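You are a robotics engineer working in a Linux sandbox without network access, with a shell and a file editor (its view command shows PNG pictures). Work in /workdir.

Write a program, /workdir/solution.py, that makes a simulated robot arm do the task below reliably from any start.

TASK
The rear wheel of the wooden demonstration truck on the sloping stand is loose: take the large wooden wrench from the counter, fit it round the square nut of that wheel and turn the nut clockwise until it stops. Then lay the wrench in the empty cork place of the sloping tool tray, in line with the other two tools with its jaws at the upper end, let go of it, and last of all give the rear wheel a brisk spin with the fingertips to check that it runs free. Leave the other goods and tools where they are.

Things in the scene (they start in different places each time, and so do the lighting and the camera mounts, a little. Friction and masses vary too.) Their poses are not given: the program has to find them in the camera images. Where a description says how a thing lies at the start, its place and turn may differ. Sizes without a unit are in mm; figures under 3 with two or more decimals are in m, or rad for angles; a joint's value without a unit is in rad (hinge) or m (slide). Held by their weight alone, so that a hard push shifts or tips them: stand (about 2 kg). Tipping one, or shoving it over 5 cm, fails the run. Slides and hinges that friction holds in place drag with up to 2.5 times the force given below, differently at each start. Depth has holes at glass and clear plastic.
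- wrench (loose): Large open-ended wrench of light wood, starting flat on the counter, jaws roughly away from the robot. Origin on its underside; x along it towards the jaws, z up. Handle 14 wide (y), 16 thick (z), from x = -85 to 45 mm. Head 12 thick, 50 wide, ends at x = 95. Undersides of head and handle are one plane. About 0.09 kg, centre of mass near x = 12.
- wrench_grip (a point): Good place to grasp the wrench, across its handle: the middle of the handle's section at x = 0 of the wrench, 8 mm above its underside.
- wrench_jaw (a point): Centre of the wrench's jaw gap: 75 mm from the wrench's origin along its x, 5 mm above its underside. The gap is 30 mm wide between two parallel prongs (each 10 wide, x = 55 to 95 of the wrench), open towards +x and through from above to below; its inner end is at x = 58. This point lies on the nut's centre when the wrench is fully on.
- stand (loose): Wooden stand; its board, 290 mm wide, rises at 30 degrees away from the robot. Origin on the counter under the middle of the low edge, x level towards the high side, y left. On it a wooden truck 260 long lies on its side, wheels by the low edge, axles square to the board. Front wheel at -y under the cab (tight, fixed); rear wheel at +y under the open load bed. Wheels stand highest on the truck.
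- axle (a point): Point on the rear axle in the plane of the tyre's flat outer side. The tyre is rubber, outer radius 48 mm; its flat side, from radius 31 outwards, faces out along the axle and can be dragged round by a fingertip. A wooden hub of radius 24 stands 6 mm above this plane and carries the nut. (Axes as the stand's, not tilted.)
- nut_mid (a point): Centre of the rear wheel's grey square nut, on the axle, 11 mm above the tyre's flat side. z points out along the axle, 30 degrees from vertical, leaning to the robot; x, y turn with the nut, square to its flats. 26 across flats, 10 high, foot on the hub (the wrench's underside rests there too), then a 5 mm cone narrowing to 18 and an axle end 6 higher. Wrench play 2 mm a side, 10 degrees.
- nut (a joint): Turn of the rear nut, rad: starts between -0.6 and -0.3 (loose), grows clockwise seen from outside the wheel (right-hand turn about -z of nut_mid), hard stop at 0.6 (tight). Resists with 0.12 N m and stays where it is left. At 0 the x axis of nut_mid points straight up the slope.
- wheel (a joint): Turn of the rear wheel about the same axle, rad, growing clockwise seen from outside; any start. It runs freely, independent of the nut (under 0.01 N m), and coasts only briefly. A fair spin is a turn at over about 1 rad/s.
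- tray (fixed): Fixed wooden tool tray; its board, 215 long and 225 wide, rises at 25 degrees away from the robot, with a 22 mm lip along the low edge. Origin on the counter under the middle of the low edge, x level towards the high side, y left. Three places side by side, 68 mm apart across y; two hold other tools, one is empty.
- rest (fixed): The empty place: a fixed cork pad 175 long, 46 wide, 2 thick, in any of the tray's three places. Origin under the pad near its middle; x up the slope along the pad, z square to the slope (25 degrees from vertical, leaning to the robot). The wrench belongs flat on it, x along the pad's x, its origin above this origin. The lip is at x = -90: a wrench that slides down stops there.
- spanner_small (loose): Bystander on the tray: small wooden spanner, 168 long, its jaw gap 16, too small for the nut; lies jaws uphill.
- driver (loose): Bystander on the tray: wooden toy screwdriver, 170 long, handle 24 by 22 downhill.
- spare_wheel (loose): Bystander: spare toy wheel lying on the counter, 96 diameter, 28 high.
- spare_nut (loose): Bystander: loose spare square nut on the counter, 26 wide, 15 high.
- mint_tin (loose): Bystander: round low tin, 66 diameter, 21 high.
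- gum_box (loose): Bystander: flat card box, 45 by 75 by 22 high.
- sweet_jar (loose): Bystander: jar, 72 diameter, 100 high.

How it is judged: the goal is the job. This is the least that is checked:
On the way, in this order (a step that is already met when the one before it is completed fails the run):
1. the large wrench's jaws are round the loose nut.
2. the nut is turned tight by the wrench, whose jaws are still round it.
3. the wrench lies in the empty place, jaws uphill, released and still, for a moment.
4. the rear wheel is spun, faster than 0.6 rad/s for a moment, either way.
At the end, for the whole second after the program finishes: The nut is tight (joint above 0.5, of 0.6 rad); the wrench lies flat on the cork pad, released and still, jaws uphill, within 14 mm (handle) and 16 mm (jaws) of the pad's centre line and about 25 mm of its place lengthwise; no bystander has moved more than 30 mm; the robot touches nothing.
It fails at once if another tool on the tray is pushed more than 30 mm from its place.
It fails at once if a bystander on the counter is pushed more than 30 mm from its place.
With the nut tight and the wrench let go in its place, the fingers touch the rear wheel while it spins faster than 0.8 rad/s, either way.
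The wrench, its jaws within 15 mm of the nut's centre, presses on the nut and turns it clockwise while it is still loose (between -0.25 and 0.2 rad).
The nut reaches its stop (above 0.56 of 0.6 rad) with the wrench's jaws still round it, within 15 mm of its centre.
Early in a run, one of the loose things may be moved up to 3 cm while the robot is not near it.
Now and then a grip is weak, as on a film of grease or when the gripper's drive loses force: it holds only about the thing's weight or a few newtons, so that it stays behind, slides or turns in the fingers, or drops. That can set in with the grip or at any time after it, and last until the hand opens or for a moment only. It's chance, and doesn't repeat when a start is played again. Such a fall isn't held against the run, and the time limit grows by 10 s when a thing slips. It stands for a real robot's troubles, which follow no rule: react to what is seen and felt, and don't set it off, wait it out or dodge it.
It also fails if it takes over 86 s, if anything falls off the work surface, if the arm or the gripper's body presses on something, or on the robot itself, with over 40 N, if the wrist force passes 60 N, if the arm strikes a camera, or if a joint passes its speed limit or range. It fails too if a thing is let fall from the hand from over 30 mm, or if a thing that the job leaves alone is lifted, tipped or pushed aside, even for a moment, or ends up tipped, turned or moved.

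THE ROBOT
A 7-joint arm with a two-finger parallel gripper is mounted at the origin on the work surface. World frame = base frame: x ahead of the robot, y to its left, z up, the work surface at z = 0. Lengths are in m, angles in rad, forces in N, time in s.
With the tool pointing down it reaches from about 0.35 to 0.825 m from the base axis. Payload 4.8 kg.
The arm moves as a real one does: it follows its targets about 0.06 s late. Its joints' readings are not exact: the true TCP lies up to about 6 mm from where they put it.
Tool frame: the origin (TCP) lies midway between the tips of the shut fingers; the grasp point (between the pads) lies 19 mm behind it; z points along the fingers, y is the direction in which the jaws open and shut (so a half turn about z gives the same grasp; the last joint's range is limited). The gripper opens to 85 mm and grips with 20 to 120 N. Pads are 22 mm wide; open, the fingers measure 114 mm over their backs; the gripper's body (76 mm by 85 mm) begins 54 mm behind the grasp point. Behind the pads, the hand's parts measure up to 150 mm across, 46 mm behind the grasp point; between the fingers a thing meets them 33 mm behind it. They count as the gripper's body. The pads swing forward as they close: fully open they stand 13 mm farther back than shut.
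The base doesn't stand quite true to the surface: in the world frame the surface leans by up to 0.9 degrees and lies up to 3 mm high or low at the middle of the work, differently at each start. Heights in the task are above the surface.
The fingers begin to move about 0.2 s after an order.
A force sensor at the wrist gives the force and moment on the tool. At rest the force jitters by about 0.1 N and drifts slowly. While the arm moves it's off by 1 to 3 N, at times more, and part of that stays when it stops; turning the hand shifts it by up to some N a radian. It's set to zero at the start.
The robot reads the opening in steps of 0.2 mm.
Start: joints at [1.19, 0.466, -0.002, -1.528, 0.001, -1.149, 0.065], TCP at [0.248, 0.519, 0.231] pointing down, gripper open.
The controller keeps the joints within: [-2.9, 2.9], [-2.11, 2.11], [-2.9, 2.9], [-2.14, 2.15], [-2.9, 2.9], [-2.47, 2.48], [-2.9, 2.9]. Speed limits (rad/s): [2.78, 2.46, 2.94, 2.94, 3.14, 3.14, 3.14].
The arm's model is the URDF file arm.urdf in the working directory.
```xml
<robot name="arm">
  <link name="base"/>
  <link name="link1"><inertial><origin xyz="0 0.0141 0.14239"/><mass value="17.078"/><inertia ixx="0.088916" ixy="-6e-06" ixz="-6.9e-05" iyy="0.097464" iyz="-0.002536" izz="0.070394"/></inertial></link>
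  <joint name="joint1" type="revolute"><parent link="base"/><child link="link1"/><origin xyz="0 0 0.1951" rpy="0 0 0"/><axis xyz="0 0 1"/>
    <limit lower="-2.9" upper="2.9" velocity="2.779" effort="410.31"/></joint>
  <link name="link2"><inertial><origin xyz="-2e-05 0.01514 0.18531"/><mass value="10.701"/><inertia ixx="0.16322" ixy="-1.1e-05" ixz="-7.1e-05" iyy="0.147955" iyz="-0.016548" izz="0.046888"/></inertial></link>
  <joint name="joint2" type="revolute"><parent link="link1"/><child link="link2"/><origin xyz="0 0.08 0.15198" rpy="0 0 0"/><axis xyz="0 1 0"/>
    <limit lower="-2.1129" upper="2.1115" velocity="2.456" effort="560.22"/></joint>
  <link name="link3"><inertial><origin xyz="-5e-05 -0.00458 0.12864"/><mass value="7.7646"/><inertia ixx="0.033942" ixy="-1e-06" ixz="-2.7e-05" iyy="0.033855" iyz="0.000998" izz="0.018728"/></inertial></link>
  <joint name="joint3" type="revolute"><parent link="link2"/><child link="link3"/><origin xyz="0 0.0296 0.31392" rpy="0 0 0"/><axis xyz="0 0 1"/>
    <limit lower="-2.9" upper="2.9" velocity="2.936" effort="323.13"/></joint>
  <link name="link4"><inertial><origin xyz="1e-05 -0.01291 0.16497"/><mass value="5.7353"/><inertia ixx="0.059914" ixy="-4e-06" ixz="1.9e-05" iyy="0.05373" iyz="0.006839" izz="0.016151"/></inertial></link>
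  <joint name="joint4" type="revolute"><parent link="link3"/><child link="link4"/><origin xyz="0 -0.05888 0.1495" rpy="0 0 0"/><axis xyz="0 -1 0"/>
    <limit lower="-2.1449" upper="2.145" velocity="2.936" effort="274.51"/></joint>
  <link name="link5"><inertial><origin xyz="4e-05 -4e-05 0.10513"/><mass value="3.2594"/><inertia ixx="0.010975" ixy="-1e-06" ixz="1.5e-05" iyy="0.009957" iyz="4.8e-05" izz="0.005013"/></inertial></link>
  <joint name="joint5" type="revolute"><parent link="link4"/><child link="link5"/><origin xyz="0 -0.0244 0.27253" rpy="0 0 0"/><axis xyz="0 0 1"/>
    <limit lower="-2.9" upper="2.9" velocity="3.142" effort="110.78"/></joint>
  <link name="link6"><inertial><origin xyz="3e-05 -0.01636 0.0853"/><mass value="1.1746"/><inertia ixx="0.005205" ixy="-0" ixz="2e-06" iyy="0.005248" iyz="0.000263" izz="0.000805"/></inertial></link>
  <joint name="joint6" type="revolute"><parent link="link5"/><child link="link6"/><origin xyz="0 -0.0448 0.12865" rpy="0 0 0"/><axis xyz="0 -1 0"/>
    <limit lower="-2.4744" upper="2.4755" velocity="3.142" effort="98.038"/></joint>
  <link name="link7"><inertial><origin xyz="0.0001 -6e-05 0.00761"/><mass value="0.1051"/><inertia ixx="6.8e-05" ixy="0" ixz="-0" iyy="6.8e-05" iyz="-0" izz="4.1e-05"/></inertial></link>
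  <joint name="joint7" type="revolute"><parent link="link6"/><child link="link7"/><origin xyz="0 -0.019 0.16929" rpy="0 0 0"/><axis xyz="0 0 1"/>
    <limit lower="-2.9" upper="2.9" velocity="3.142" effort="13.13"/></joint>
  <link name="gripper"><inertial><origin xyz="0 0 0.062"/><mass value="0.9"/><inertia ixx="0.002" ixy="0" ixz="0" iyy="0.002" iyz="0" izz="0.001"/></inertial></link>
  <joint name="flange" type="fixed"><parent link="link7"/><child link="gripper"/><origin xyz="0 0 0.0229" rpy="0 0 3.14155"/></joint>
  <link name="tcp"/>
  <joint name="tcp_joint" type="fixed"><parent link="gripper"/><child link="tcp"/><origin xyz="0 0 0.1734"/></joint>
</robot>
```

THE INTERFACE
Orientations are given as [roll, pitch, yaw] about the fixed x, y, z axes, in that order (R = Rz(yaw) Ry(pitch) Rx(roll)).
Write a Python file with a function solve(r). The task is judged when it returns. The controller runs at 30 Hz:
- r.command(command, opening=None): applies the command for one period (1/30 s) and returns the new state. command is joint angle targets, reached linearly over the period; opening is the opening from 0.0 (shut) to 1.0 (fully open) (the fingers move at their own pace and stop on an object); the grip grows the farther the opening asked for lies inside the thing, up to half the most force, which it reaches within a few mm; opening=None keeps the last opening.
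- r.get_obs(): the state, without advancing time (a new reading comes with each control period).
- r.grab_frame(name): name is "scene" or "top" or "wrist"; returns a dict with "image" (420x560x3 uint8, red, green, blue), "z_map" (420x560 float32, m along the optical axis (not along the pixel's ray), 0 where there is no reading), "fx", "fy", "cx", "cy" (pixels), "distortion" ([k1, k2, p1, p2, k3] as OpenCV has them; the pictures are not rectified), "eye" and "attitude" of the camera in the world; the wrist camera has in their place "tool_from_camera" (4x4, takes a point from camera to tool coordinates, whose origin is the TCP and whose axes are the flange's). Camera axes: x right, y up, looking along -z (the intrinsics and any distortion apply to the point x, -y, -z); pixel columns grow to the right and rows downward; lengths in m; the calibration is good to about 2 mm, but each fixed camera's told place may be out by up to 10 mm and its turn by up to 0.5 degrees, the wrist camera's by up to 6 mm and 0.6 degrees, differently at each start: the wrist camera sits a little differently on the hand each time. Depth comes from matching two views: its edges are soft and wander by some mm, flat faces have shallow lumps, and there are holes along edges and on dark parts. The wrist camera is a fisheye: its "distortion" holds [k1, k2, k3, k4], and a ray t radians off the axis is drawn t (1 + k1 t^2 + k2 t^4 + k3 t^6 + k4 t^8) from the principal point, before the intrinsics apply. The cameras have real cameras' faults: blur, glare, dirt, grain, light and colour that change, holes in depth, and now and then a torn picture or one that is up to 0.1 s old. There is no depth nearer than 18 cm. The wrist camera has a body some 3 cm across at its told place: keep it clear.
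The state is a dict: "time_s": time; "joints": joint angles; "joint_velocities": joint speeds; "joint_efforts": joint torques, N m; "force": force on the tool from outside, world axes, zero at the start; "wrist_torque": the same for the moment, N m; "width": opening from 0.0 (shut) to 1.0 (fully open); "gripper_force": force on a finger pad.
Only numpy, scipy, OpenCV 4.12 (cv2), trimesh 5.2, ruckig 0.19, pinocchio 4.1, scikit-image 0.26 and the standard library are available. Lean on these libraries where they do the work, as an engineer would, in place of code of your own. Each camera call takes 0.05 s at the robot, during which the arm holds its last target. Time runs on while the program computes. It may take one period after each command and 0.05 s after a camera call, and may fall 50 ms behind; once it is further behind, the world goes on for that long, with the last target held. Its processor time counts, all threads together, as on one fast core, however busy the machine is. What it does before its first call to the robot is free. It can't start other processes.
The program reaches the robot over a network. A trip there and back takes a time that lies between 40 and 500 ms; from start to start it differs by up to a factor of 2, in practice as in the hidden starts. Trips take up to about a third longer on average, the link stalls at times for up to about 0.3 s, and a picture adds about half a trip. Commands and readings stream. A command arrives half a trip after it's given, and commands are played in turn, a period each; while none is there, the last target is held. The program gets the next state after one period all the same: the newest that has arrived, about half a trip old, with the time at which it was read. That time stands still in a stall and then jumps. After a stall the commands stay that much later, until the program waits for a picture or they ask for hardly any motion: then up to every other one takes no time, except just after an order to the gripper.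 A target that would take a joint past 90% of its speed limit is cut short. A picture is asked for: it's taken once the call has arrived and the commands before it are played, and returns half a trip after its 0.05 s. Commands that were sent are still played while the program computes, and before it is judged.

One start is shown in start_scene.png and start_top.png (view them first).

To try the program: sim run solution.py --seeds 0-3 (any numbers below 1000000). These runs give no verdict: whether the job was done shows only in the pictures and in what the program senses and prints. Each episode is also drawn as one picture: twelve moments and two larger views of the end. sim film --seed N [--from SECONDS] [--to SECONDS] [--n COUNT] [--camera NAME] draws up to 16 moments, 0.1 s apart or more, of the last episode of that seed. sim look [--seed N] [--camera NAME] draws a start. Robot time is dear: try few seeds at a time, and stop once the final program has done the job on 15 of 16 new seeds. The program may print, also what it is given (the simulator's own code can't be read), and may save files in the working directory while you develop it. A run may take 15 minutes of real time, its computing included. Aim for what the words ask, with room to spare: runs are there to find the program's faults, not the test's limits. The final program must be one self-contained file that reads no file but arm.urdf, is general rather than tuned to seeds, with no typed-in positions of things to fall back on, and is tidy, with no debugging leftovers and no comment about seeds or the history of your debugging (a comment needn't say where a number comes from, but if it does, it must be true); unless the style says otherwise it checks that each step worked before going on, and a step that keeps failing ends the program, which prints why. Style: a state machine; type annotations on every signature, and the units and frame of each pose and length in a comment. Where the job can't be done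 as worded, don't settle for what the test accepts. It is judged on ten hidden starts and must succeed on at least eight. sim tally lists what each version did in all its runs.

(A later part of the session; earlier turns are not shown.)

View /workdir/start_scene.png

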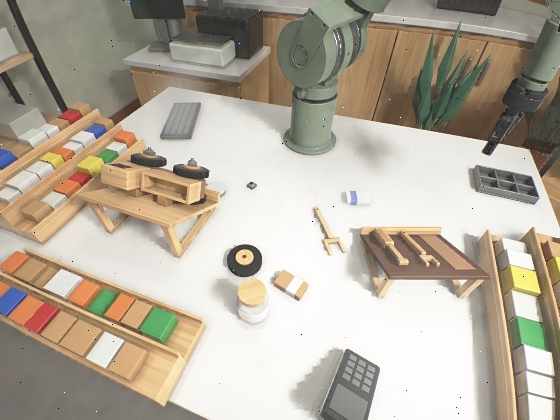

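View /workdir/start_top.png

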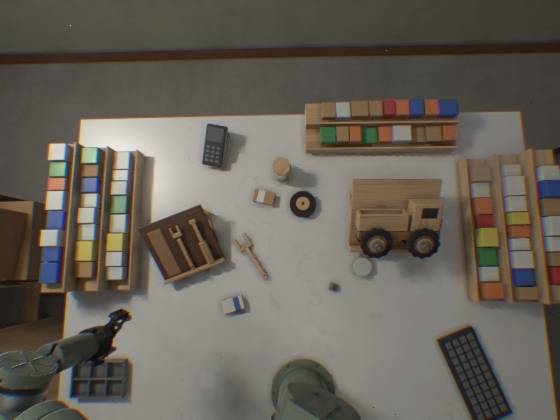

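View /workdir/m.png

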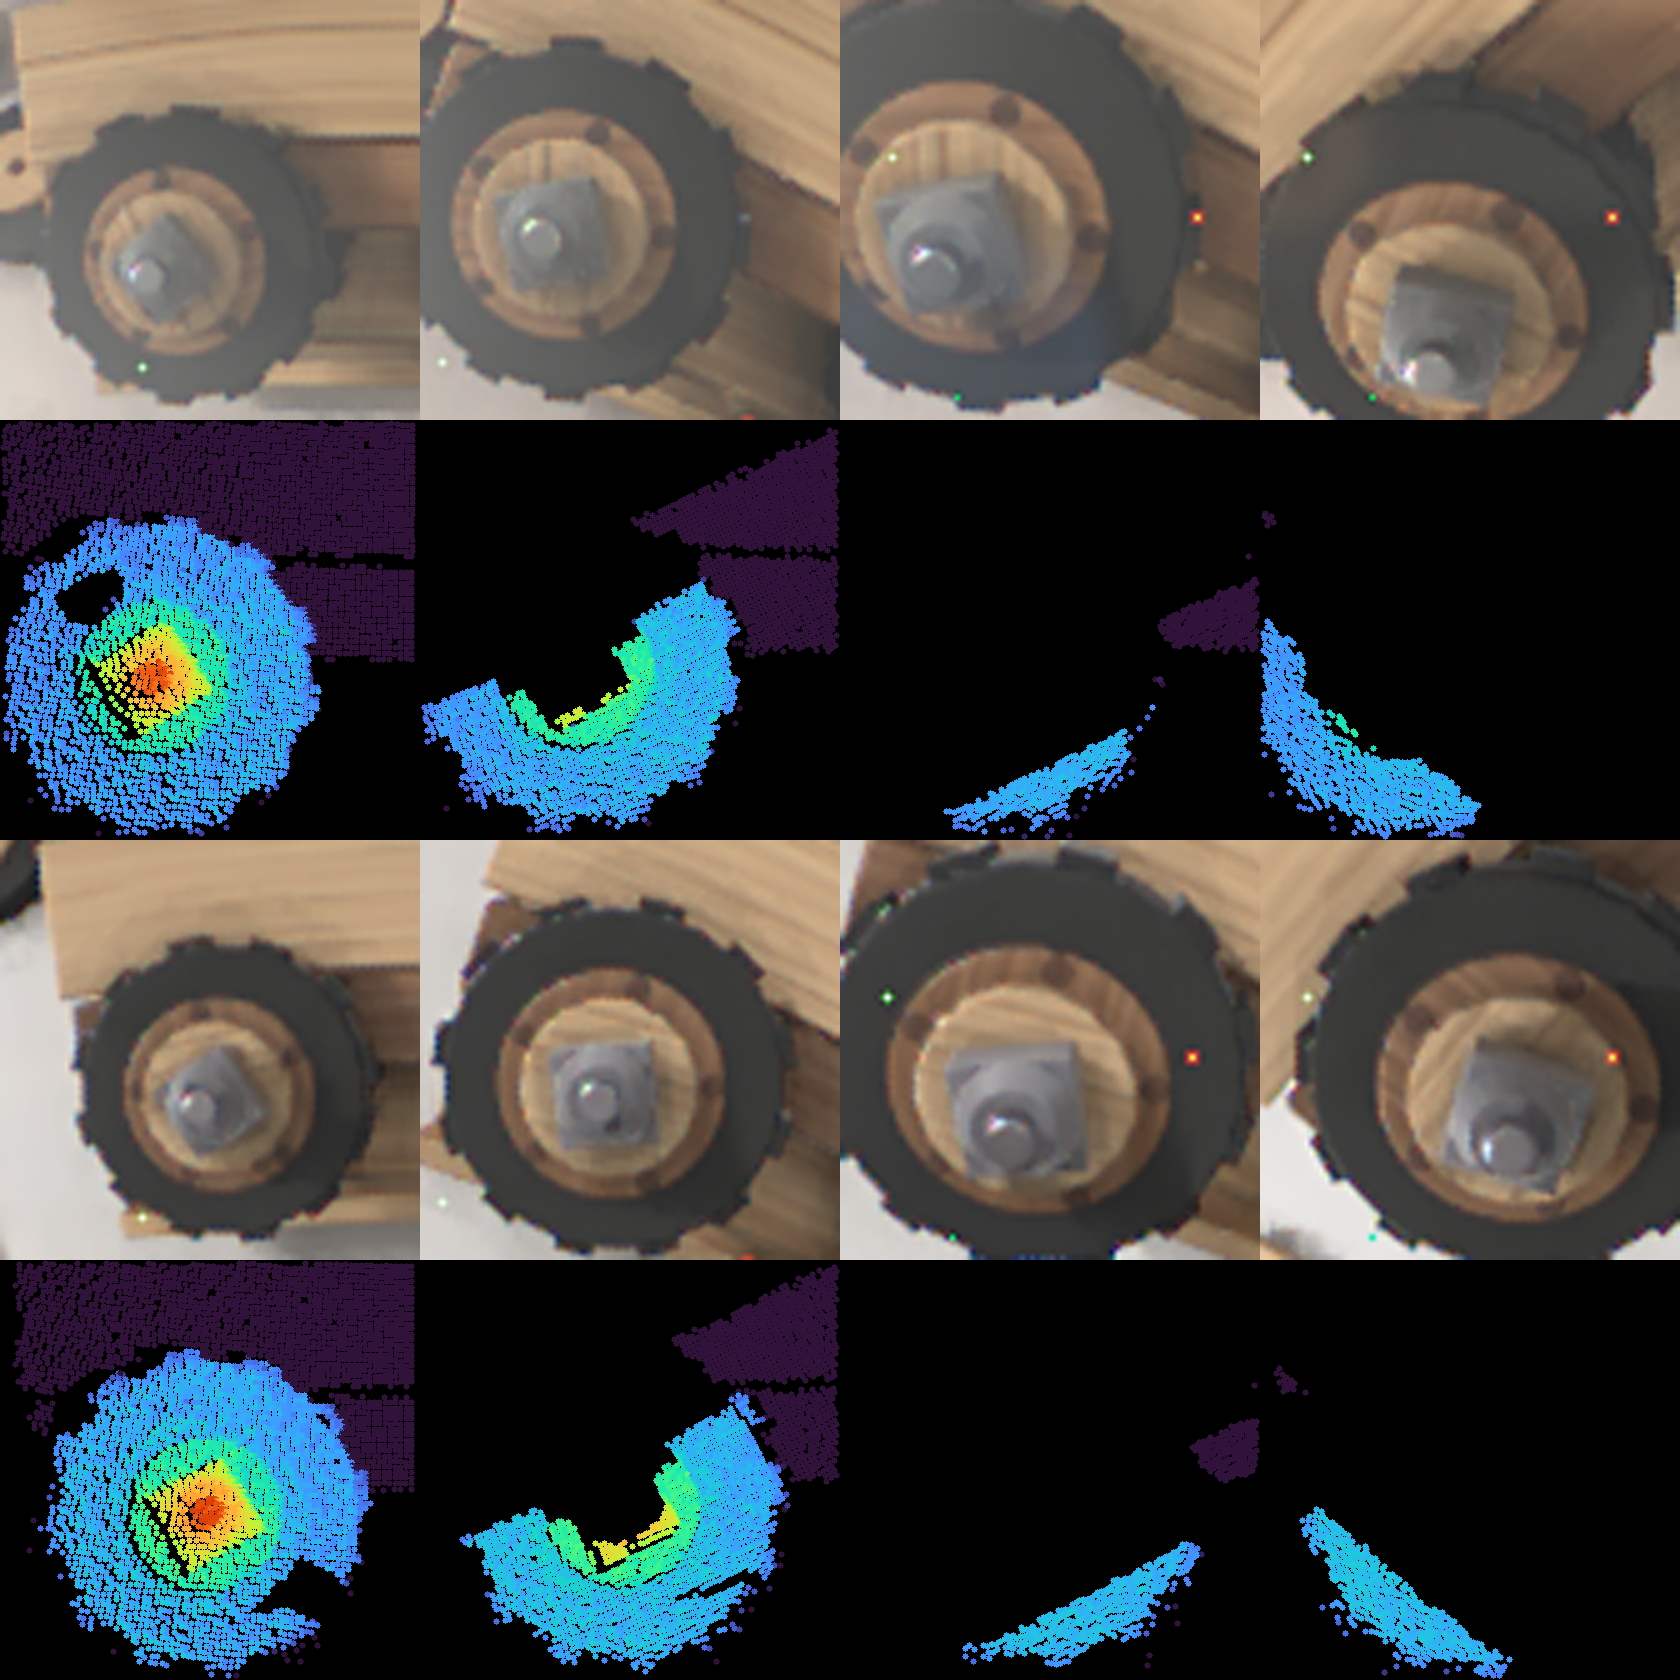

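```bash
cd /workdir; cat > dev/a_head.py <<'E'
"""Tighten the toy truck's rear wheel nut, lay the wrench in the tray and spin the wheel.

Units are m, rad, N, N m and s unless a comment says otherwise. A Pose is a 4x4 matrix that takes
points from a thing's own frame to the frame named beside it. The frames:
  world    the robot's base frame, as the joint readings give it
  tool     origin at the TCP, z along the fingers, y across the jaws, x to the wrist camera's side
  counter  z = 0 on the work surface, x and y as near as can be to the world's
  wrench   origin on the underside, x towards the jaws, z up
  axle     origin on the rear axle in the tyre's flat side, z out along the axle, x up the slope
  nut      the axle frame turned so that x is square to a flat of the nut
  pad      origin on top of the middle of the cork pad, x up the slope, z square to it
"""
from __future__ import annotations

from collections import Counter
from dataclasses import dataclass
from enum import Enum, auto
from itertools import product
from pathlib import Path
from typing import Any, Callable, Iterable

import cv2
import numpy as np
import pinocchio as pin
from scipy import ndimage
from scipy.spatial import cKDTree
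from scipy.spatial.transform import Rotation

Array = np.ndarray
Pose = np.ndarray
inv = np.linalg.inv

# The wrench: m, wrench frame.
HANDLE_END, HEAD_START, GAP_START, JAW_X, HEAD_END = -0.085, 0.045, 0.058, 0.075, 0.095
HANDLE_HALF, GAP_HALF, HEAD_HALF = 0.007, 0.015, 0.025
HANDLE_TOP, HEAD_TOP = 0.016, 0.012
# The truck: m, axle frame.
RIM_RADIUS, TYRE_RADIUS, WHEELBASE = 0.031, 0.048, 0.150
HUB_TOP, NUT_TOP, NUT_HALF = 0.006, 0.016, 0.013
# Rad, clockwise: the nut's stop, and how far the wrench turns before it takes the nut along.
NUT_STOP, PLAY = 0.6, 0.17
# Rad from level.
STAND_SLOPE, TRAY_SLOPE = np.radians(30), np.radians(25)
# The cork pad: m, pad frame.
PAD_HALF_LENGTH, PAD_HALF_WIDTH = 0.0875, 0.023
# The gripper: m, tool frame.
STROKE, FINGER_HALF, FINGER_THICK, OPEN_SETBACK = 0.085, 0.011, 0.0075, 0.013
# The part of the counter that is mapped: cell size and cell centres, m, counter frame.
CELL = 0.004
MAP_X, MAP_Y = np.arange(0.2, 0.9, CELL), np.arange(-0.6, 0.6, CELL)


class StepFailed(Exception):
    """A step did not work; the message says why."""


class GripLost(StepFailed):
    """The wrench has moved in the fingers, or has left them."""


# ---------------------------------------------------------------------------------- geometry

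def shift(x: float = 0.0, y: float = 0.0, z: float = 0.0) -> Pose:
    """A translation, m."""
    pose = np.eye(4)
    pose[:3, 3] = x, y, z
    return pose


def turn(axis: str, angle: float) -> Pose:
    """A right-handed turn about the axis "x", "y" or "z", rad."""
    pose = np.eye(4)
    pose[:3, :3] = pin.utils.rotate(axis, float(angle))
    return pose


def nudge(step: Array) -> Pose:
    """The pose given by a translation (m) and a rotation vector (rad), six numbers in all."""
    pose = shift(*step[:3])
    pose[:3, :3] = pin.exp3(step[3:])
    return pose


def apply(pose: Pose, points: Array) -> Array:
    """Points (..., 3; m) taken through a pose."""
    return points @ pose[:3, :3].T + pose[:3, 3]


def heading(pose: Pose) -> float:
    """Direction of a pose's x axis about the z axis of the frame it is given in, rad."""
    return float(np.arctan2(pose[1, 0], pose[0, 0]))


def angle_between(a: Pose, b: Pose) -> float:
    """The turn that separates two poses, rad."""
    return float(np.linalg.norm(pin.log3(a[:3, :3].T @ b[:3, :3])))


def span(half: float, step: float) -> Array:
    """Values from -half to half, a step apart."""
    return np.arange(-round(half / step), round(half / step) + 1) * step


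def settle_plane(plane: Pose, points: Array, bands: Iterable[float]) -> Pose:
    """Lay the x-y plane of a pose into the points (m, same frame as the pose), fitting those
    within each band (m) of it in turn."""
    for band in bands:
        local = apply(inv(plane), points)
        local = local[abs(local[:, 2]) < band]
        if len(local) < 100:
            raise StepFailed("too few depth readings on a flat surface")
        rows = np.c_[local[:, :2], np.ones(len(local))]
        dx, dy, z = np.linalg.lstsq(rows, local[:, 2], rcond=None)[0]
        plane = plane @ nudge(np.array([0, 0, z, np.arctan(dy), -np.arctan(dx), 0]))
    return plane


E
cat > dev/b_vision.py <<'E'
# ----------------------------------------------------------------------------------- pictures

class View:
    """One picture with its camera model. `pose` takes OpenCV camera axes to the world, m."""

    _rays: dict[str, Array] = {}

    def __init__(self, name: str, frame: dict[str, Any], camera: Pose) -> None:
        """`camera`: the camera in the world, with the robot interface's axes."""
        self.name, self.image, self.depth = name, frame["image"], frame["z_map"]
        self.pose = camera @ np.diag([1.0, -1.0, -1.0, 1.0])
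        self.eye = camera[:3, 3]
        self.matrix = np.array([[frame["fx"], 0, frame["cx"]], [0, frame["fy"], frame["cy"]], [0, 0, 1]])
        self.distortion = np.asarray(frame["distortion"], float)

    def project(self, points: Array) -> Array:
        """Pixel (column, row) of points (..., 3; m, world)."""
        local = apply(inv(self.pose), points).reshape(-1, 1, 3)
        flat = local[..., :2] / np.maximum(local[..., 2:], 1e-3)
        if self.name == "wrist":
            pixels = cv2.fisheye.distortPoints(flat, self.matrix, self.distortion)
        else:
            rays = np.dstack([flat, np.ones(flat.shape[:2])])
            pixels = cv2.projectPoints(rays, np.zeros(3), np.zeros(3), self.matrix, self.distortion)[0]
        return pixels.reshape(points.shape[:-1] + (2,))

    def points(self) -> Array:
        """The point seen at each pixel (m, world), NaN where there is no depth."""
        if self.name not in View._rays:
            rows, columns = self.depth.shape
            pixels = np.dstack(np.meshgrid(np.arange(columns), np.arange(rows))).astype(float)
            lens = cv2.fisheye if self.name == "wrist" else cv2
            flat = lens.undistortPoints(pixels.reshape(-1, 1, 2), self.matrix, self.distortion)
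            flat = flat.reshape(rows, columns, 2)
            flat[np.linalg.norm(flat, axis=2) > 2.5] = np.nan
            View._rays[self.name] = np.dstack([flat, np.ones((rows, columns))])
        return apply(self.pose, View._rays[self.name] * np.where(self.depth > 0, self.depth, np.nan)[..., None])

    def cloud(self) -> Array:
        """The points seen over the mapped part of the counter (n, 3; m, world)."""
        points = self.points()
        return points[over_map(points)]

    def unwarp(self, layer: Array, plane: Pose, xs: Array, ys: Array) -> Array:
        """A per-pixel layer resampled on a grid (m) in the x-y plane of a pose (world)."""
        x, y = np.meshgrid(xs, ys, indexing="ij")
        return sample(layer, self.project(apply(plane, np.dstack([x, y, 0 * x]))))

    def heights(self, plane: Pose) -> Array:
        """Height of each pixel's point over the x-y plane of a pose (world), m."""
        return (self.points() - plane[:3, 3]) @ plane[:3, 2]

    def brightness(self) -> Array:
        """Grey level per pixel, 0 to 1."""
        return cv2.cvtColor(self.image, cv2.COLOR_RGB2GRAY).astype(np.float32) / 255

    def warmth(self) -> Array:
        """Per pixel, how far red outweighs blue: high on wood and cork, in light or shade."""
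        red, blue = self.image[..., 0].astype(np.float32), self.image[..., 2].astype(np.float32)
        return (red - blue) / (red + blue + 60)


def sample(layer: Array, pixels: Array) -> Array:
    """A per-pixel layer interpolated at a 2-d array of (column, row) positions."""
    return cv2.remap(layer.astype(np.float32), pixels.astype(np.float32), None, cv2.INTER_LINEAR,
                     borderMode=cv2.BORDER_REPLICATE)


def over_map(points: Array) -> Array:
    """Which points (m, world) lie over the mapped part of the counter and below the arm."""
    low, high = (MAP_X[0], MAP_Y[0], -0.04), (MAP_X[-1], MAP_Y[-1], 0.23)
    return ((points > low) & (points < high)).all(axis=-1)


def match(layer: Array, xs: Array, ys: Array, template: Callable[[Array, Array], Array],
          radius: float, yaws: Array) -> tuple[float, Pose]:
    """Best score and pose (in the grid's frame) of a template over a gridded layer. The template
    gives weights at x, y (m, its own frame) out to `radius` (m); `yaws` are the turns to try."""
    grid = span(radius, xs[1] - xs[0])
    x, y = np.meshgrid(grid, grid, indexing="ij")
    best = (-np.inf, np.eye(4))
    for yaw in yaws:
        cos, sin = np.cos(yaw), np.sin(yaw)
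        weights = template(cos * x + sin * y, cos * y - sin * x).astype(np.float32)
        scores = cv2.filter2D(layer.astype(np.float32), -1, weights, borderType=cv2.BORDER_CONSTANT)
        _, score, _, (column, row) = cv2.minMaxLoc(scores)
        if score > best[0]:
            best = (score, shift(xs[row], ys[column]) @ turn("z", yaw))
    return best


def contrast(inside: Array, around: Array) -> Array:
    """Weights that take the mean over `inside` less the mean over the rest of `around`."""
    outside = around & ~inside
    return inside / inside.sum() - outside / outside.sum()


# ------------------------------------------------------------------------------- edge fitting
# An outline is an array (n, 3, 3) in a thing's frame: for each sample its point (m), the
# direction along the edge, and the direction in which the picture's layer falls.

def edge(start: Iterable[float], end: Iterable[float], falling: Iterable[float]) -> Array:
    """The outline of a straight edge between two points (m), short of its corners."""
    start, end = np.array(start, float), np.array(end, float)
    length = np.linalg.norm(end - start)
    along = (end - start) / length
    steps = np.linspace(0.002, length - 0.002, max(2, round(length / 0.0025)))
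    return np.array([[start + step * along, along, falling] for step in steps])


def wall(start: tuple[float, float], end: tuple[float, float], low: float, high: float, eye: Array) -> Array:
    """The silhouette, seen from `eye`, of an upright face with the solid on its left (all m)."""
    outward = np.array([end[1] - start[1], start[0] - end[0], 0.0])
    outward /= np.linalg.norm(outward)
    z = low if outward[:2] @ (eye[:2] - start) > 0 else high
    return edge((*start, z), (*end, z), outward)


def rim_outline(y: float) -> Array:
    """The circle where wood meets tyre, for the wheel centred at (0, y) (m, axle frame)."""
    angles = np.linspace(0, 2 * np.pi, 60, endpoint=False)
    outward = np.c_[np.cos(angles), np.sin(angles), 0 * angles]
    return np.stack([RIM_RADIUS * outward + (0, y, 0), np.cross((0, 0, 1), outward), outward], axis=1)


def nut_outline(eye: Array) -> Array:
    """The nut's silhouette from `eye` (m, nut frame); warmth falls towards the grey nut."""
    corners = NUT_HALF * np.array([(1, -1), (1, 1), (-1, 1), (-1, -1), (1, -1)])
    outline = np.vstack([wall(a, b, HUB_TOP, NUT_TOP, eye) for a, b in zip(corners, corners[1:])])
    outline[:, 2] *= -1
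    return outline


def wrench_outline(eye: Array, tail: float) -> Array:
    """The wrench's silhouette from `eye`, with the handle back to x = `tail` (m, wrench frame)."""
    half = [(GAP_START, GAP_HALF), (HEAD_END, GAP_HALF), (HEAD_END, HEAD_HALF),
            (HEAD_START, HEAD_HALF), (HEAD_START, HANDLE_HALF)]
    head = [(x, -y) for x, y in half[::-1]] + half
    walls = [wall(a, b, 0, HEAD_TOP, eye) for a, b in zip(head, head[1:])]
    walls += [wall((HEAD_START - 0.008, HANDLE_HALF), (tail, HANDLE_HALF), 0, HANDLE_TOP, eye),
              wall((tail, -HANDLE_HALF), (HEAD_START - 0.008, -HANDLE_HALF), 0, HANDLE_TOP, eye)]
    if tail <= HANDLE_END:
        walls.append(wall((tail, HANDLE_HALF), (tail, -HANDLE_HALF), 0, HANDLE_TOP, eye))
    return np.vstack(walls)


def fit_outline(view: View, layer: Array, pose: Pose, outline: Array, spread: Iterable[float],
                reaches: Iterable[float]) -> tuple[Pose, float]:
    """Pull a thing's pose (world) onto the edges of a per-pixel layer.

    `spread`: how far the pose may be out, along and about its own axes (m, rad).
    `reaches`: how far to look for each edge in successive rounds (pixels).
    Returns the pose and the share of the outline that lies on an edge.
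    """
    layer = cv2.GaussianBlur(layer, (0, 0), 0.6)
    spread = np.array(spread, float)
    points, along, falling = outline.transpose(1, 0, 2)
    state = np.zeros(6)  # the correction, in spreads

    def pixels(at: Array, of: Array) -> Array:
        """Where points (m, the thing's frame) are drawn under a correction."""
        return view.project(apply(pose @ nudge(at * spread), of))

    for reach in reaches:
        drawn = pixels(state, points)
        normals = (pixels(state, points + 1e-4 * along) - drawn)[:, ::-1] * (1, -1)
        normals /= np.linalg.norm(normals, axis=1, keepdims=True)
        normals *= np.sign(((pixels(state, points + 1e-4 * falling) - drawn) * normals).sum(1))[:, None]
        offsets = span(reach + 1.5, 0.25)
        profile = sample(layer, drawn[:, None] + offsets[:, None] * normals[:, None])
        fall, offsets = profile[:, :-8] - profile[:, 8:], offsets[4:-4]
        peak = (fall * np.exp(-0.25 * (offsets / reach) ** 2)).argmax(1)
        strength = fall[np.arange(len(peak)), peak]
        crest = np.maximum(fall - 0.6 * strength[:, None], 0) * (abs(offsets - offsets[peak, None]) < 1.6)
        found = crest @ offsets / (crest.sum(1) + 1e-9)
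        trust = np.clip((strength - 0.012) / 0.03, 0, 1)
        slopes = np.stack([((pixels(state + 1e-3 * unit, points) - drawn) * normals).sum(1) / 1e-3
                           for unit in np.eye(6)], axis=1)
        step = np.zeros(6)
        for _ in range(8):
            weights = trust / (1 + ((found - slopes @ step) / (0.3 * reach)) ** 2)
            step = np.linalg.solve(slopes.T * weights @ slopes + np.eye(6), slopes.T * weights @ found - state)
        state += step
    on_edge = (abs(found - slopes @ step) < 1.0) & (trust > 0.3)
    return pose @ nudge(state * spread), float(on_edge.mean())


def demand(condition: bool, complaint: str) -> None:
    """Fail the current step unless the condition holds."""
    if not condition:
        raise StepFailed(complaint)


# ------------------------------------------------------------------------- finding the things

def wrench_mask(x: Array, y: Array, grow: float = 0.0) -> Array:
    """Which points (m, wrench frame) lie on the wrench's footprint, grown by `grow` (m)."""
    handle = (x > HANDLE_END - grow) & (x < HEAD_START + grow) & (abs(y) < HANDLE_HALF + grow)
    head = (x > HEAD_START - grow) & (x < HEAD_END + grow) & (abs(y) < HEAD_HALF + grow)
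    return handle | (head & ~((x > GAP_START + grow) & (abs(y) < GAP_HALF - grow)))


def find_counter(view: View) -> Pose:
    """The counter frame in the world."""
    points = view.cloud()[::5]
    level = np.median(points[points[:, 2] < 0.03, 2])
    return settle_plane(shift(z=level), points, (0.02, 0.01, 0.005))


def spot_wrench(view: View, support: Pose, xs: Array, ys: Array, yaws: Array) -> Pose:
    """Rough pose (world) of the wrench lying flat in the x-y plane of `support` (world), searched
    over a grid (m) and the turns `yaws` (rad) in that plane."""
    plane = support @ shift(z=HEAD_TOP)
    warmth = view.unwarp(view.warmth(), plane, xs, ys)
    height = view.unwarp(view.heights(support), plane, xs, ys)
    wood = np.clip((warmth - np.median(warmth[abs(height) < 0.004])) / 0.1, 0, 1) * ~(height > 0.035)
    score, pose = match(wood, xs, ys, lambda x, y: contrast(wrench_mask(x, y), wrench_mask(x, y, 0.012)),
                        0.115, yaws)
    demand(score > 0.35, "the wrench is not to be seen")
    return support @ pose


def fit_lying_wrench(view: View, wrench: Pose) -> Pose:
    """Refine the pose (world) of the lying wrench within the plane it lies in."""
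    outline = wrench_outline(apply(inv(wrench), view.eye), HANDLE_END)
    pose, share = fit_outline(view, view.warmth(), wrench, outline, (0.008, 0.008, 0, 0, 0, 0.1), (6, 4, 2, 2))
    demand(share > 0.55, "the wrench's outline does not fit the picture")
    return pose


def height_map(view: View, counter: Pose) -> tuple[Array, Array]:
    """Height (m, counter frame) and colour of the highest point in each map cell."""
    points = view.points()
    seen = over_map(points)
    points, colours = apply(inv(counter), points[seen]), view.image[seen]
    order = np.argsort(points[:, 2])
    cells = np.rint((points[order, :2] - (MAP_X[0], MAP_Y[0])) / CELL).astype(int)
    cells = tuple(np.clip(cells, 0, (len(MAP_X) - 1, len(MAP_Y) - 1)).T)
    height = np.zeros((len(MAP_X), len(MAP_Y)), np.float32)
    colour = np.zeros(height.shape + (3,), np.uint8)
    height[cells], colour[cells] = points[order, 2], colours[order]
    colour[height == 0] = cv2.medianBlur(colour, 3)[height == 0]
    return cv2.medianBlur(height, 3), colour


def spot_axle(counter: Pose, height: Array, colour: Array) -> Pose:
    """Rough axle frame (world): the left one of two dark rings standing high over the counter."""
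    def tyres(x: Array, y: Array) -> Array:
        """Both tyres from above; x, y in m from the rear one."""
        radius = np.hypot(x / np.cos(STAND_SLOPE), np.minimum(abs(y), abs(y + WHEELBASE)))
        return contrast((radius > RIM_RADIUS) & (radius < TYRE_RADIUS), radius < TYRE_RADIUS + 0.016)

    high = height > 0.12
    demand(high.any(), "the truck is not to be seen")
    value = colour.max(axis=2)
    dark = np.clip((0.8 - value / np.median(value[high])) / 0.4, 0, 1) * high
    score, pose = match(dark, MAP_X, MAP_Y, tyres, 0.22, span(0.65, 0.05))
    demand(score > 0.3, "the truck's wheels are not to be seen")
    wheel = np.hypot(MAP_X[:, None] - pose[0, 3], MAP_Y - pose[1, 3]) < 0.04
    return counter @ pose @ shift(z=np.median(height[wheel & high])) @ turn("y", -STAND_SLOPE)


def spot_tray(counter: Pose, height: Array) -> Pose:
    """Rough pose (world) of the middle of the tray's board, with the pad frame's axes: the largest
    patch that rises at the tray's slope."""
    x, y = np.meshgrid(MAP_X, MAP_Y, indexing="ij")
    within = (height > 0.02) & (height < 0.125)
    patches = []
    for yaw in span(0.7, 0.07):
        level = height - np.tan(TRAY_SLOPE) * (x * np.cos(yaw) + y * np.sin(yaw))
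        counts, levels = np.histogram(level[within], np.arange(-0.7, 0.3, CELL))
        commonest = levels[np.convolve(counts, np.ones(4), "same").argmax()]
        labels, _ = ndimage.label(ndimage.binary_opening(within & (abs(level - commonest) < 0.012)))
        sizes = np.bincount(labels.ravel(), minlength=2)
        patches.append((sizes[1:].max(), yaw, labels == 1 + sizes[1:].argmax()))
    size, yaw, patch = max(patches, key=lambda entry: entry[0])
    demand(size * CELL ** 2 > 0.02, "the tray is not to be seen")
    points = np.c_[x[patch], y[patch], height[patch]]
    board = settle_plane(shift(*points.mean(0)) @ turn("z", yaw) @ turn("y", -TRAY_SLOPE), points, (0.015, 0.006))
    uphill = np.arctan2(-board[1, 2], -board[0, 2])
    return counter @ shift(*board[:3, 3]) @ turn("z", uphill) @ turn("y", -TRAY_SLOPE)


def find_pad(view: View, tray: Pose) -> Pose:
    """The pad frame (world) from a wrist picture, given the tray's rough pose (world)."""
    def cork(x: Array, y: Array) -> Array:
        """The pad against the board beside and above it; x, y in m, pad frame."""
        around = (abs(x - 0.006) < PAD_HALF_LENGTH + 0.006) & (abs(y) < PAD_HALF_WIDTH + 0.012)
        return contrast((abs(x) < PAD_HALF_LENGTH) & (abs(y) < PAD_HALF_WIDTH), around)

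    points = view.cloud()
    points = points[(abs(apply(inv(tray), points)[:, :2]) < (0.08, 0.1)).all(1)]
    board = settle_plane(tray, points, (0.03, 0.01, 0.004, 0.0025))
    grid = span(0.15, 0.002)
    red = np.log(view.image[..., 0].astype(np.float32) + 20)
    shade, height = view.unwarp(red, board, grid, grid), view.unwarp(view.heights(board), board, grid, grid)
    flat = abs(height) < 0.005
    light = np.clip((shade - np.percentile(shade[flat], 35)) / 0.3, -1, 1) * flat - 0.5 * (height > 0.007)
    score, pose = match(light, grid, grid, cork, 0.11, span(0.16, 0.02))
    demand(score > 0.25, "no empty cork pad is to be seen")
    x, y = PAD_HALF_LENGTH, PAD_HALF_WIDTH
    outline = np.vstack([edge((0.02 - x, y, 0), (x, y, 0), (0, 1, 0)), edge((x, y, 0), (x, -y, 0), (1, 0, 0)),
                         edge((0.02 - x, -y, 0), (x, -y, 0), (0, -1, 0))])
    pad, share = fit_outline(view, red / 3, board @ pose, outline, (0.006, 0.004, 0, 0, 0, 0.05), (4, 2, 2))
    demand(share > 0.5, "the cork pad's outline does not fit the picture")
    under = apply(inv(pad), points)
    return pad @ shift(z=np.median(under[(abs(under[:, :2]) < (x - 0.02, y - 0.005)).all(1), 2]))


def find_axle(view: View, axle: Pose) -> Pose:
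    """Refine the axle frame (world) from a wrist picture that has depth on both wheels."""
    def rims(x: Array, y: Array) -> Array:
        """Both wooden rims against their tyres; x, y in m, axle frame."""
        radius = np.hypot(x, np.minimum(abs(y), abs(y + WHEELBASE)))
        return contrast((radius > 0.02) & (radius < RIM_RADIUS), (radius > 0.02) & (radius < TYRE_RADIUS - 0.003))

    counter, points, red = find_counter(view), view.cloud(), view.image[..., 0] / np.float32(255)
    xs, ys = span(0.11, 0.002), span(0.19, 0.002) - WHEELBASE / 2
    score, pose = match(view.unwarp(red, axle, xs, ys), xs, ys, rims, 0.2, span(0.21, 0.015))
    demand(score > 0.06, "the wheels are not to be seen")
    axle = axle @ pose
    for reaches in ((5, 3), (2, 2)):
        x, y, z = apply(inv(axle), points).T
        tyre = (abs(np.hypot(x, y) - 0.039) < 0.006) & (abs(z) < 0.025)
        demand(tyre.sum() > 30, "no depth on the rear tyre")
        sight = axle[:3, 3] - view.eye
        axle = shift(*sight * np.median(z[tyre]) / (sight @ axle[:3, 2])) @ axle
        level = inv(counter) @ axle
        yaw = np.arctan2(-level[0, 1], level[1, 1])
        axle = counter @ shift(*level[:3, 3]) @ turn("z", yaw) @ turn("y", -STAND_SLOPE)
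        axle, share = fit_outline(view, red, axle, np.vstack([rim_outline(0), rim_outline(-WHEELBASE)]),
                                  (0.005, 0.005, 0, 0, 0, 0.05), reaches)
    demand(share > 0.5, "the rims do not fit the picture")
    return axle


def unhidden(view: View, pose: Pose, outline: Array, wrench: Pose | None) -> Array:
    """The part of a thing's outline that the held wrench does not hide (both poses in the world)."""
    if wrench is None:
        return outline
    eye, points = apply(inv(wrench), view.eye), apply(inv(wrench) @ pose, outline[:, 0])
    crossing = eye + (points - eye) * ((HEAD_TOP / 2 - eye[2]) / (points[:, 2] - eye[2]))[:, None]
    return outline[~wrench_mask(crossing[:, 0], crossing[:, 1], 0.005)]


def centre_axle(view: View, axle: Pose, wrench: Pose | None) -> Pose:
    """Refine the axle frame's place (world) from a close picture of the rear rim."""
    axle, share = fit_outline(view, view.image[..., 0] / np.float32(255), axle,
                              unhidden(view, axle, rim_outline(0), wrench), (0.004, 0.004, 0, 0, 0, 0), (6, 4, 2, 2))
    demand(share > 0.55, "the rear rim does not fit the picture")
    return axle


def nut_angle(view: View, axle: Pose, wrench: Pose | None) -> float:
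    """The nut's clockwise turn from the up-slope direction, rad, within an eighth of a turn of 0."""
    fits, warmth = [], view.warmth()
    for angle in span(0.6, 0.3):
        nut = axle @ turn("z", -angle)
        outline = unhidden(view, nut, nut_outline(apply(inv(nut), view.eye)), wrench)
        fits.append(fit_outline(view, warmth, nut, outline, (0.001, 0.001, 0.002, 0, 0, 0.3), (3, 2, 2)))
    nut, share = max(fits, key=lambda fit: fit[1])
    demand(share > 0.6, "the nut's outline does not fit the picture")
    return float((np.pi / 4 - heading(inv(axle) @ nut)) % (np.pi / 2) - np.pi / 4)


def finger_offset(view: View, tool: Pose) -> Array:
    """How far the fully open fingers appear from where they are (m, tool frame), which is the
    error in the wrist camera's told place. `tool`: the tool in the world."""
    x, inner, outer = FINGER_HALF, STROKE / 2, STROKE / 2 + FINGER_THICK
    tip, root = -OPEN_SETBACK, -OPEN_SETBACK - 0.028
    outline = np.vstack([
        edge((-x, -inner, tip), (x, -inner, tip), (0, -1, 0)), edge((-x, inner, tip), (x, inner, tip), (0, 1, 0)),
        edge((-x, -inner, tip), (-x, -inner, root), (1, 0, 0)), edge((x, -outer, tip), (x, -outer, root), (-1, 0, 0)),
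        edge((x, -inner, tip), (x, -outer, tip), (-1, 0, 0)), edge((x, inner, tip), (x, outer, tip), (-1, 0, 0))])
    fits = [fit_outline(view, view.brightness(), tool @ shift(dx, dy), outline,
                        (0.004, 0.004, 0.004, 0, 0, 0), (6, 4, 2, 2)) for dx, dy in product((-0.003, 0.003), repeat=2)]
    seen, share = max(fits, key=lambda fit: fit[1])
    demand(share > 0.6, "the fingers do not fit the picture")
    return (inv(tool) @ seen)[:3, 3]


E
cat > dev/t1.py <<'E'
import pickle,glob,sys,time
exec(open('dev/a_head.py').read()+open('dev/b_vision.py').read())
np.set_printoptions(precision=1,suppress=True,linewidth=170)
_f=fit_outline;tiles=[]
def fit_outline(view,layer,pose,outline,*a):
    p,s=_f(view,layer,pose,outline,*a);last.append((view,layer,p,outline,s));return p,s
last=[]
def show(best=False):
    view,layer,p,o,s=max(last,key=lambda l:l[4]) if best else last[-1];last.clear()
    uv=view.project(apply(p,o[:,0]));c=uv.mean(0)*0+(uv.min(0)+uv.max(0))/2;h=np.ptp(uv,axis=0).max()/2+8;S=150/h
    M=np.array([[S,0,150-S*c[0]],[0,S,150-S*c[1]]]);im=cv2.warpAffine(view.image[...,::-1].copy(),M,(300,300),flags=cv2.INTER_CUBIC)
    for u in uv@M[:,:2].T+M[:,2]:cv2.circle(im,tuple(np.round(u*16).astype(int)),12,(0,255,0),-1,cv2.LINE_AA,4)
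    cv2.putText(im,f'{s:.2f}',(2,14),0,.5,(0,0,255));tiles.append(im)
def sheet(name='m.png',n=6):
    t=tiles+[tiles[0]*0]*(-len(tiles)%n);cv2.imwrite(name,np.vstack([np.hstack(t[i:i+n]) for i in range(0,len(t),n)]));tiles.clear()
def fixed(name,f):
    M=np.eye(4);M[:3,:3]=Rotation.from_euler('xyz',f['attitude']).as_matrix();M[:3,3]=f['eye'];return View(name,f,M)
def six(M):return np.r_[M[:3,3]*1e3,np.degrees(pin.log3(M[:3,:3]))]
if __name__=='__main__':
  for p in sorted(glob.glob('data/p0*')):
    D=pickle.load(open(p,'rb'));f=D['wrist'][0];print(finger_offset(View('wrist',f,f['tool_from_camera']),np.eye(4))*1e3);show(True)
    v=fixed('top',D['top'][0]);t=time.process_time();c=find_counter(v);H,I=height_map(v,c);print('  ',six(spot_axle(c,H,I)),six(spot_tray(c,H)),six(spot_wrench(v,c,MAP_X,MAP_Y,span(3.1,.1))),time.process_time()-t)
  for p in sorted(glob.glob('data/p1*')):
    D=pickle.load(open(p,'rb'));x=D['x'];print(p);A=x['A']
    for f in D['frames']:
        if f['name']!='wrist':continue
        tag=f['tag'];C=f['f']['tool_from_camera']
        if tag in('start','tray','wrench_hi','wrench'):
          try:
            e=finger_offset(View('wrist',f['f'],C),np.eye(4));print('  off',tag,e*1e3)
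          except StepFailed as ex:print(ex)
          last.clear()
          if tag=='start':off=e
        v=View('wrist',f['f'],f['T']@shift(*-off)@C);t=time.process_time()
        if tag=='tray':print('pad',six(find_pad(v,x['Tr'])));show()
        if tag.startswith('wrench'):
            if tag!='wrench_lo':c=find_counter(v);print('counter',six(c));w=inv(c)@x['W'];W=spot_wrench(v,c@shift(*w[:2,3])@turn('z',heading(w)),span(.16,.003),span(.12,.003),span(.4,.05))
            W=fit_lying_wrench(v,W);print('wrench',six(W));show()
        if tag=='truck_hi':A=find_axle(v,A);show()
        if tag.startswith('truck'):
            B=centre_axle(v,A,None);show();print('axle',six(B),nut_angle(v,B,None));show(True)
            B,_=_f(v,v.image[...,0]/np.float32(255),B,rim_outline(0),(.004,.004,.01,0,0,0),(2,2));B2,_=_f(v,v.image[...,0]/np.float32(255),B,rim_outline(-.15),(.004,.004,.01,0,0,0),(4,2,2));print('   free',six(inv(A)@B),six(inv(B)@B2))
        print('     t',round(time.process_time()-t,2))
  sheet()
E
python3 dev/t1.py
```

View /workdir/m.png

```text
[ 0.3  1.  -4.1]
   [557.7 -99.8 165.6   0.7 -30.8   2.8] [453.5 388.5  70.9   1.8 -25.7   8.8] [568.   76.    2.3  -0.3  -0.8  28.6] 1.2328497040000002
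[-2.5 -3.1 -2.9]
   [ 430.3 -109.1  155.4    2.7  -29.1    8.3] [468.9 339.5  66.    3.5 -24.1  13.6] [512.  172.   -5.6   0.5   0.8  11.5] 0.9195186810000004
[-3.7  1.8 -0.5]
   [ 554.9 -205.9  163.7   -1.6  -30.3   -8.6] [493.6 322.9  78.1   2.2 -25.4   6.9] [460.    4.    3.3   0.8  -0.2 -34.4] 0.9262602519999996
[-2.9  3.  -4.8]
   [ 584.3 -225.6  164.7   -1.7  -29.8   -8.5] [541.7 233.6  77.1   4.7 -24.7  18.4] [484.  -20.    3.9   0.6   0.   17.2] 0.9657072100000006
[0.7 0.8 2.8]
   [ 525.8 -291.6  158.6   -2.4  -29.3   -8.3] [511.4 348.8  64.1   1.5 -24.3   7.1] [588.   -4.   -6.2  -0.2   0.6  -5.7] 0.856317271
[4.3 2.3 0.9]
   [ 512.1 -138.   152.6   -0.   -29.9   -3. ] [579.8 306.   69.2   2.  -25.    5.8] [492.  116.   -3.4   0.7  -0.   11.5] 1.0454250259999993
data/p1_1799216956.123.pkl
  off start [-2.5 -3.1 -2.9]
     t 0.0
  off tray [-2.4 -3.1 -2.4]
pad [455.2 386.8  69.1   3.8 -24.4  13.4]
     t 0.18
  off wrench_hi [-2.6 -3.1 -2.8]
counter [-0.  -0.   6.2 -0.   0.6 -0. ]
wrench [522.6 157.5   0.8   0.    0.6  10.2]
     t 0.09
  off wrench [-2.5 -3.1 -3. ]
counter [ 0.  -0.   6.   0.1  0.5  0. ]
wrench [514.2 139.    1.8   0.1   0.5  10. ]
     t 0.09
wrench [513.2 138.    1.8   0.1   0.5  10. ]
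     t 0.02
data/p1_1799216984.539.pkl
  off start [-3.7  1.8 -0.5]
     t 0.0
  off tray [-3.6  1.8 -0.6]
pad [477.5 316.9  71.4   1.7 -25.4   6.4]
     t 0.12
the fingers do not fit the picture
counter [ 0.   0.  -1.6  0.  -0.1 -0. ]
wrench [452.1  -2.9  -0.7   0.1  -0.1 -34.4]
     t 0.1
  off wrench [-3.4  1.9 -0.8]
counter [ 0.   0.  -1.5  0.1 -0.2 -0. ]
wrench [453.2  -3.1   0.5   0.2  -0.2 -34.3]
     t 0.1
wrench [452.5  -2.9   0.5   0.2  -0.2 -33.9]
     t 0.02
Traceback (most recent call last):
  File "/workdir/dev/t1.py", line 39, in <module>
    if tag=='truck_hi':A=find_axle(v,A);show()
                         ~~~~~~~~~^^^^^
  File "<string>", line 450, in find_axle
  File "<string>", line 308, in demand
StepFailed: the rims do not fit the picture
```

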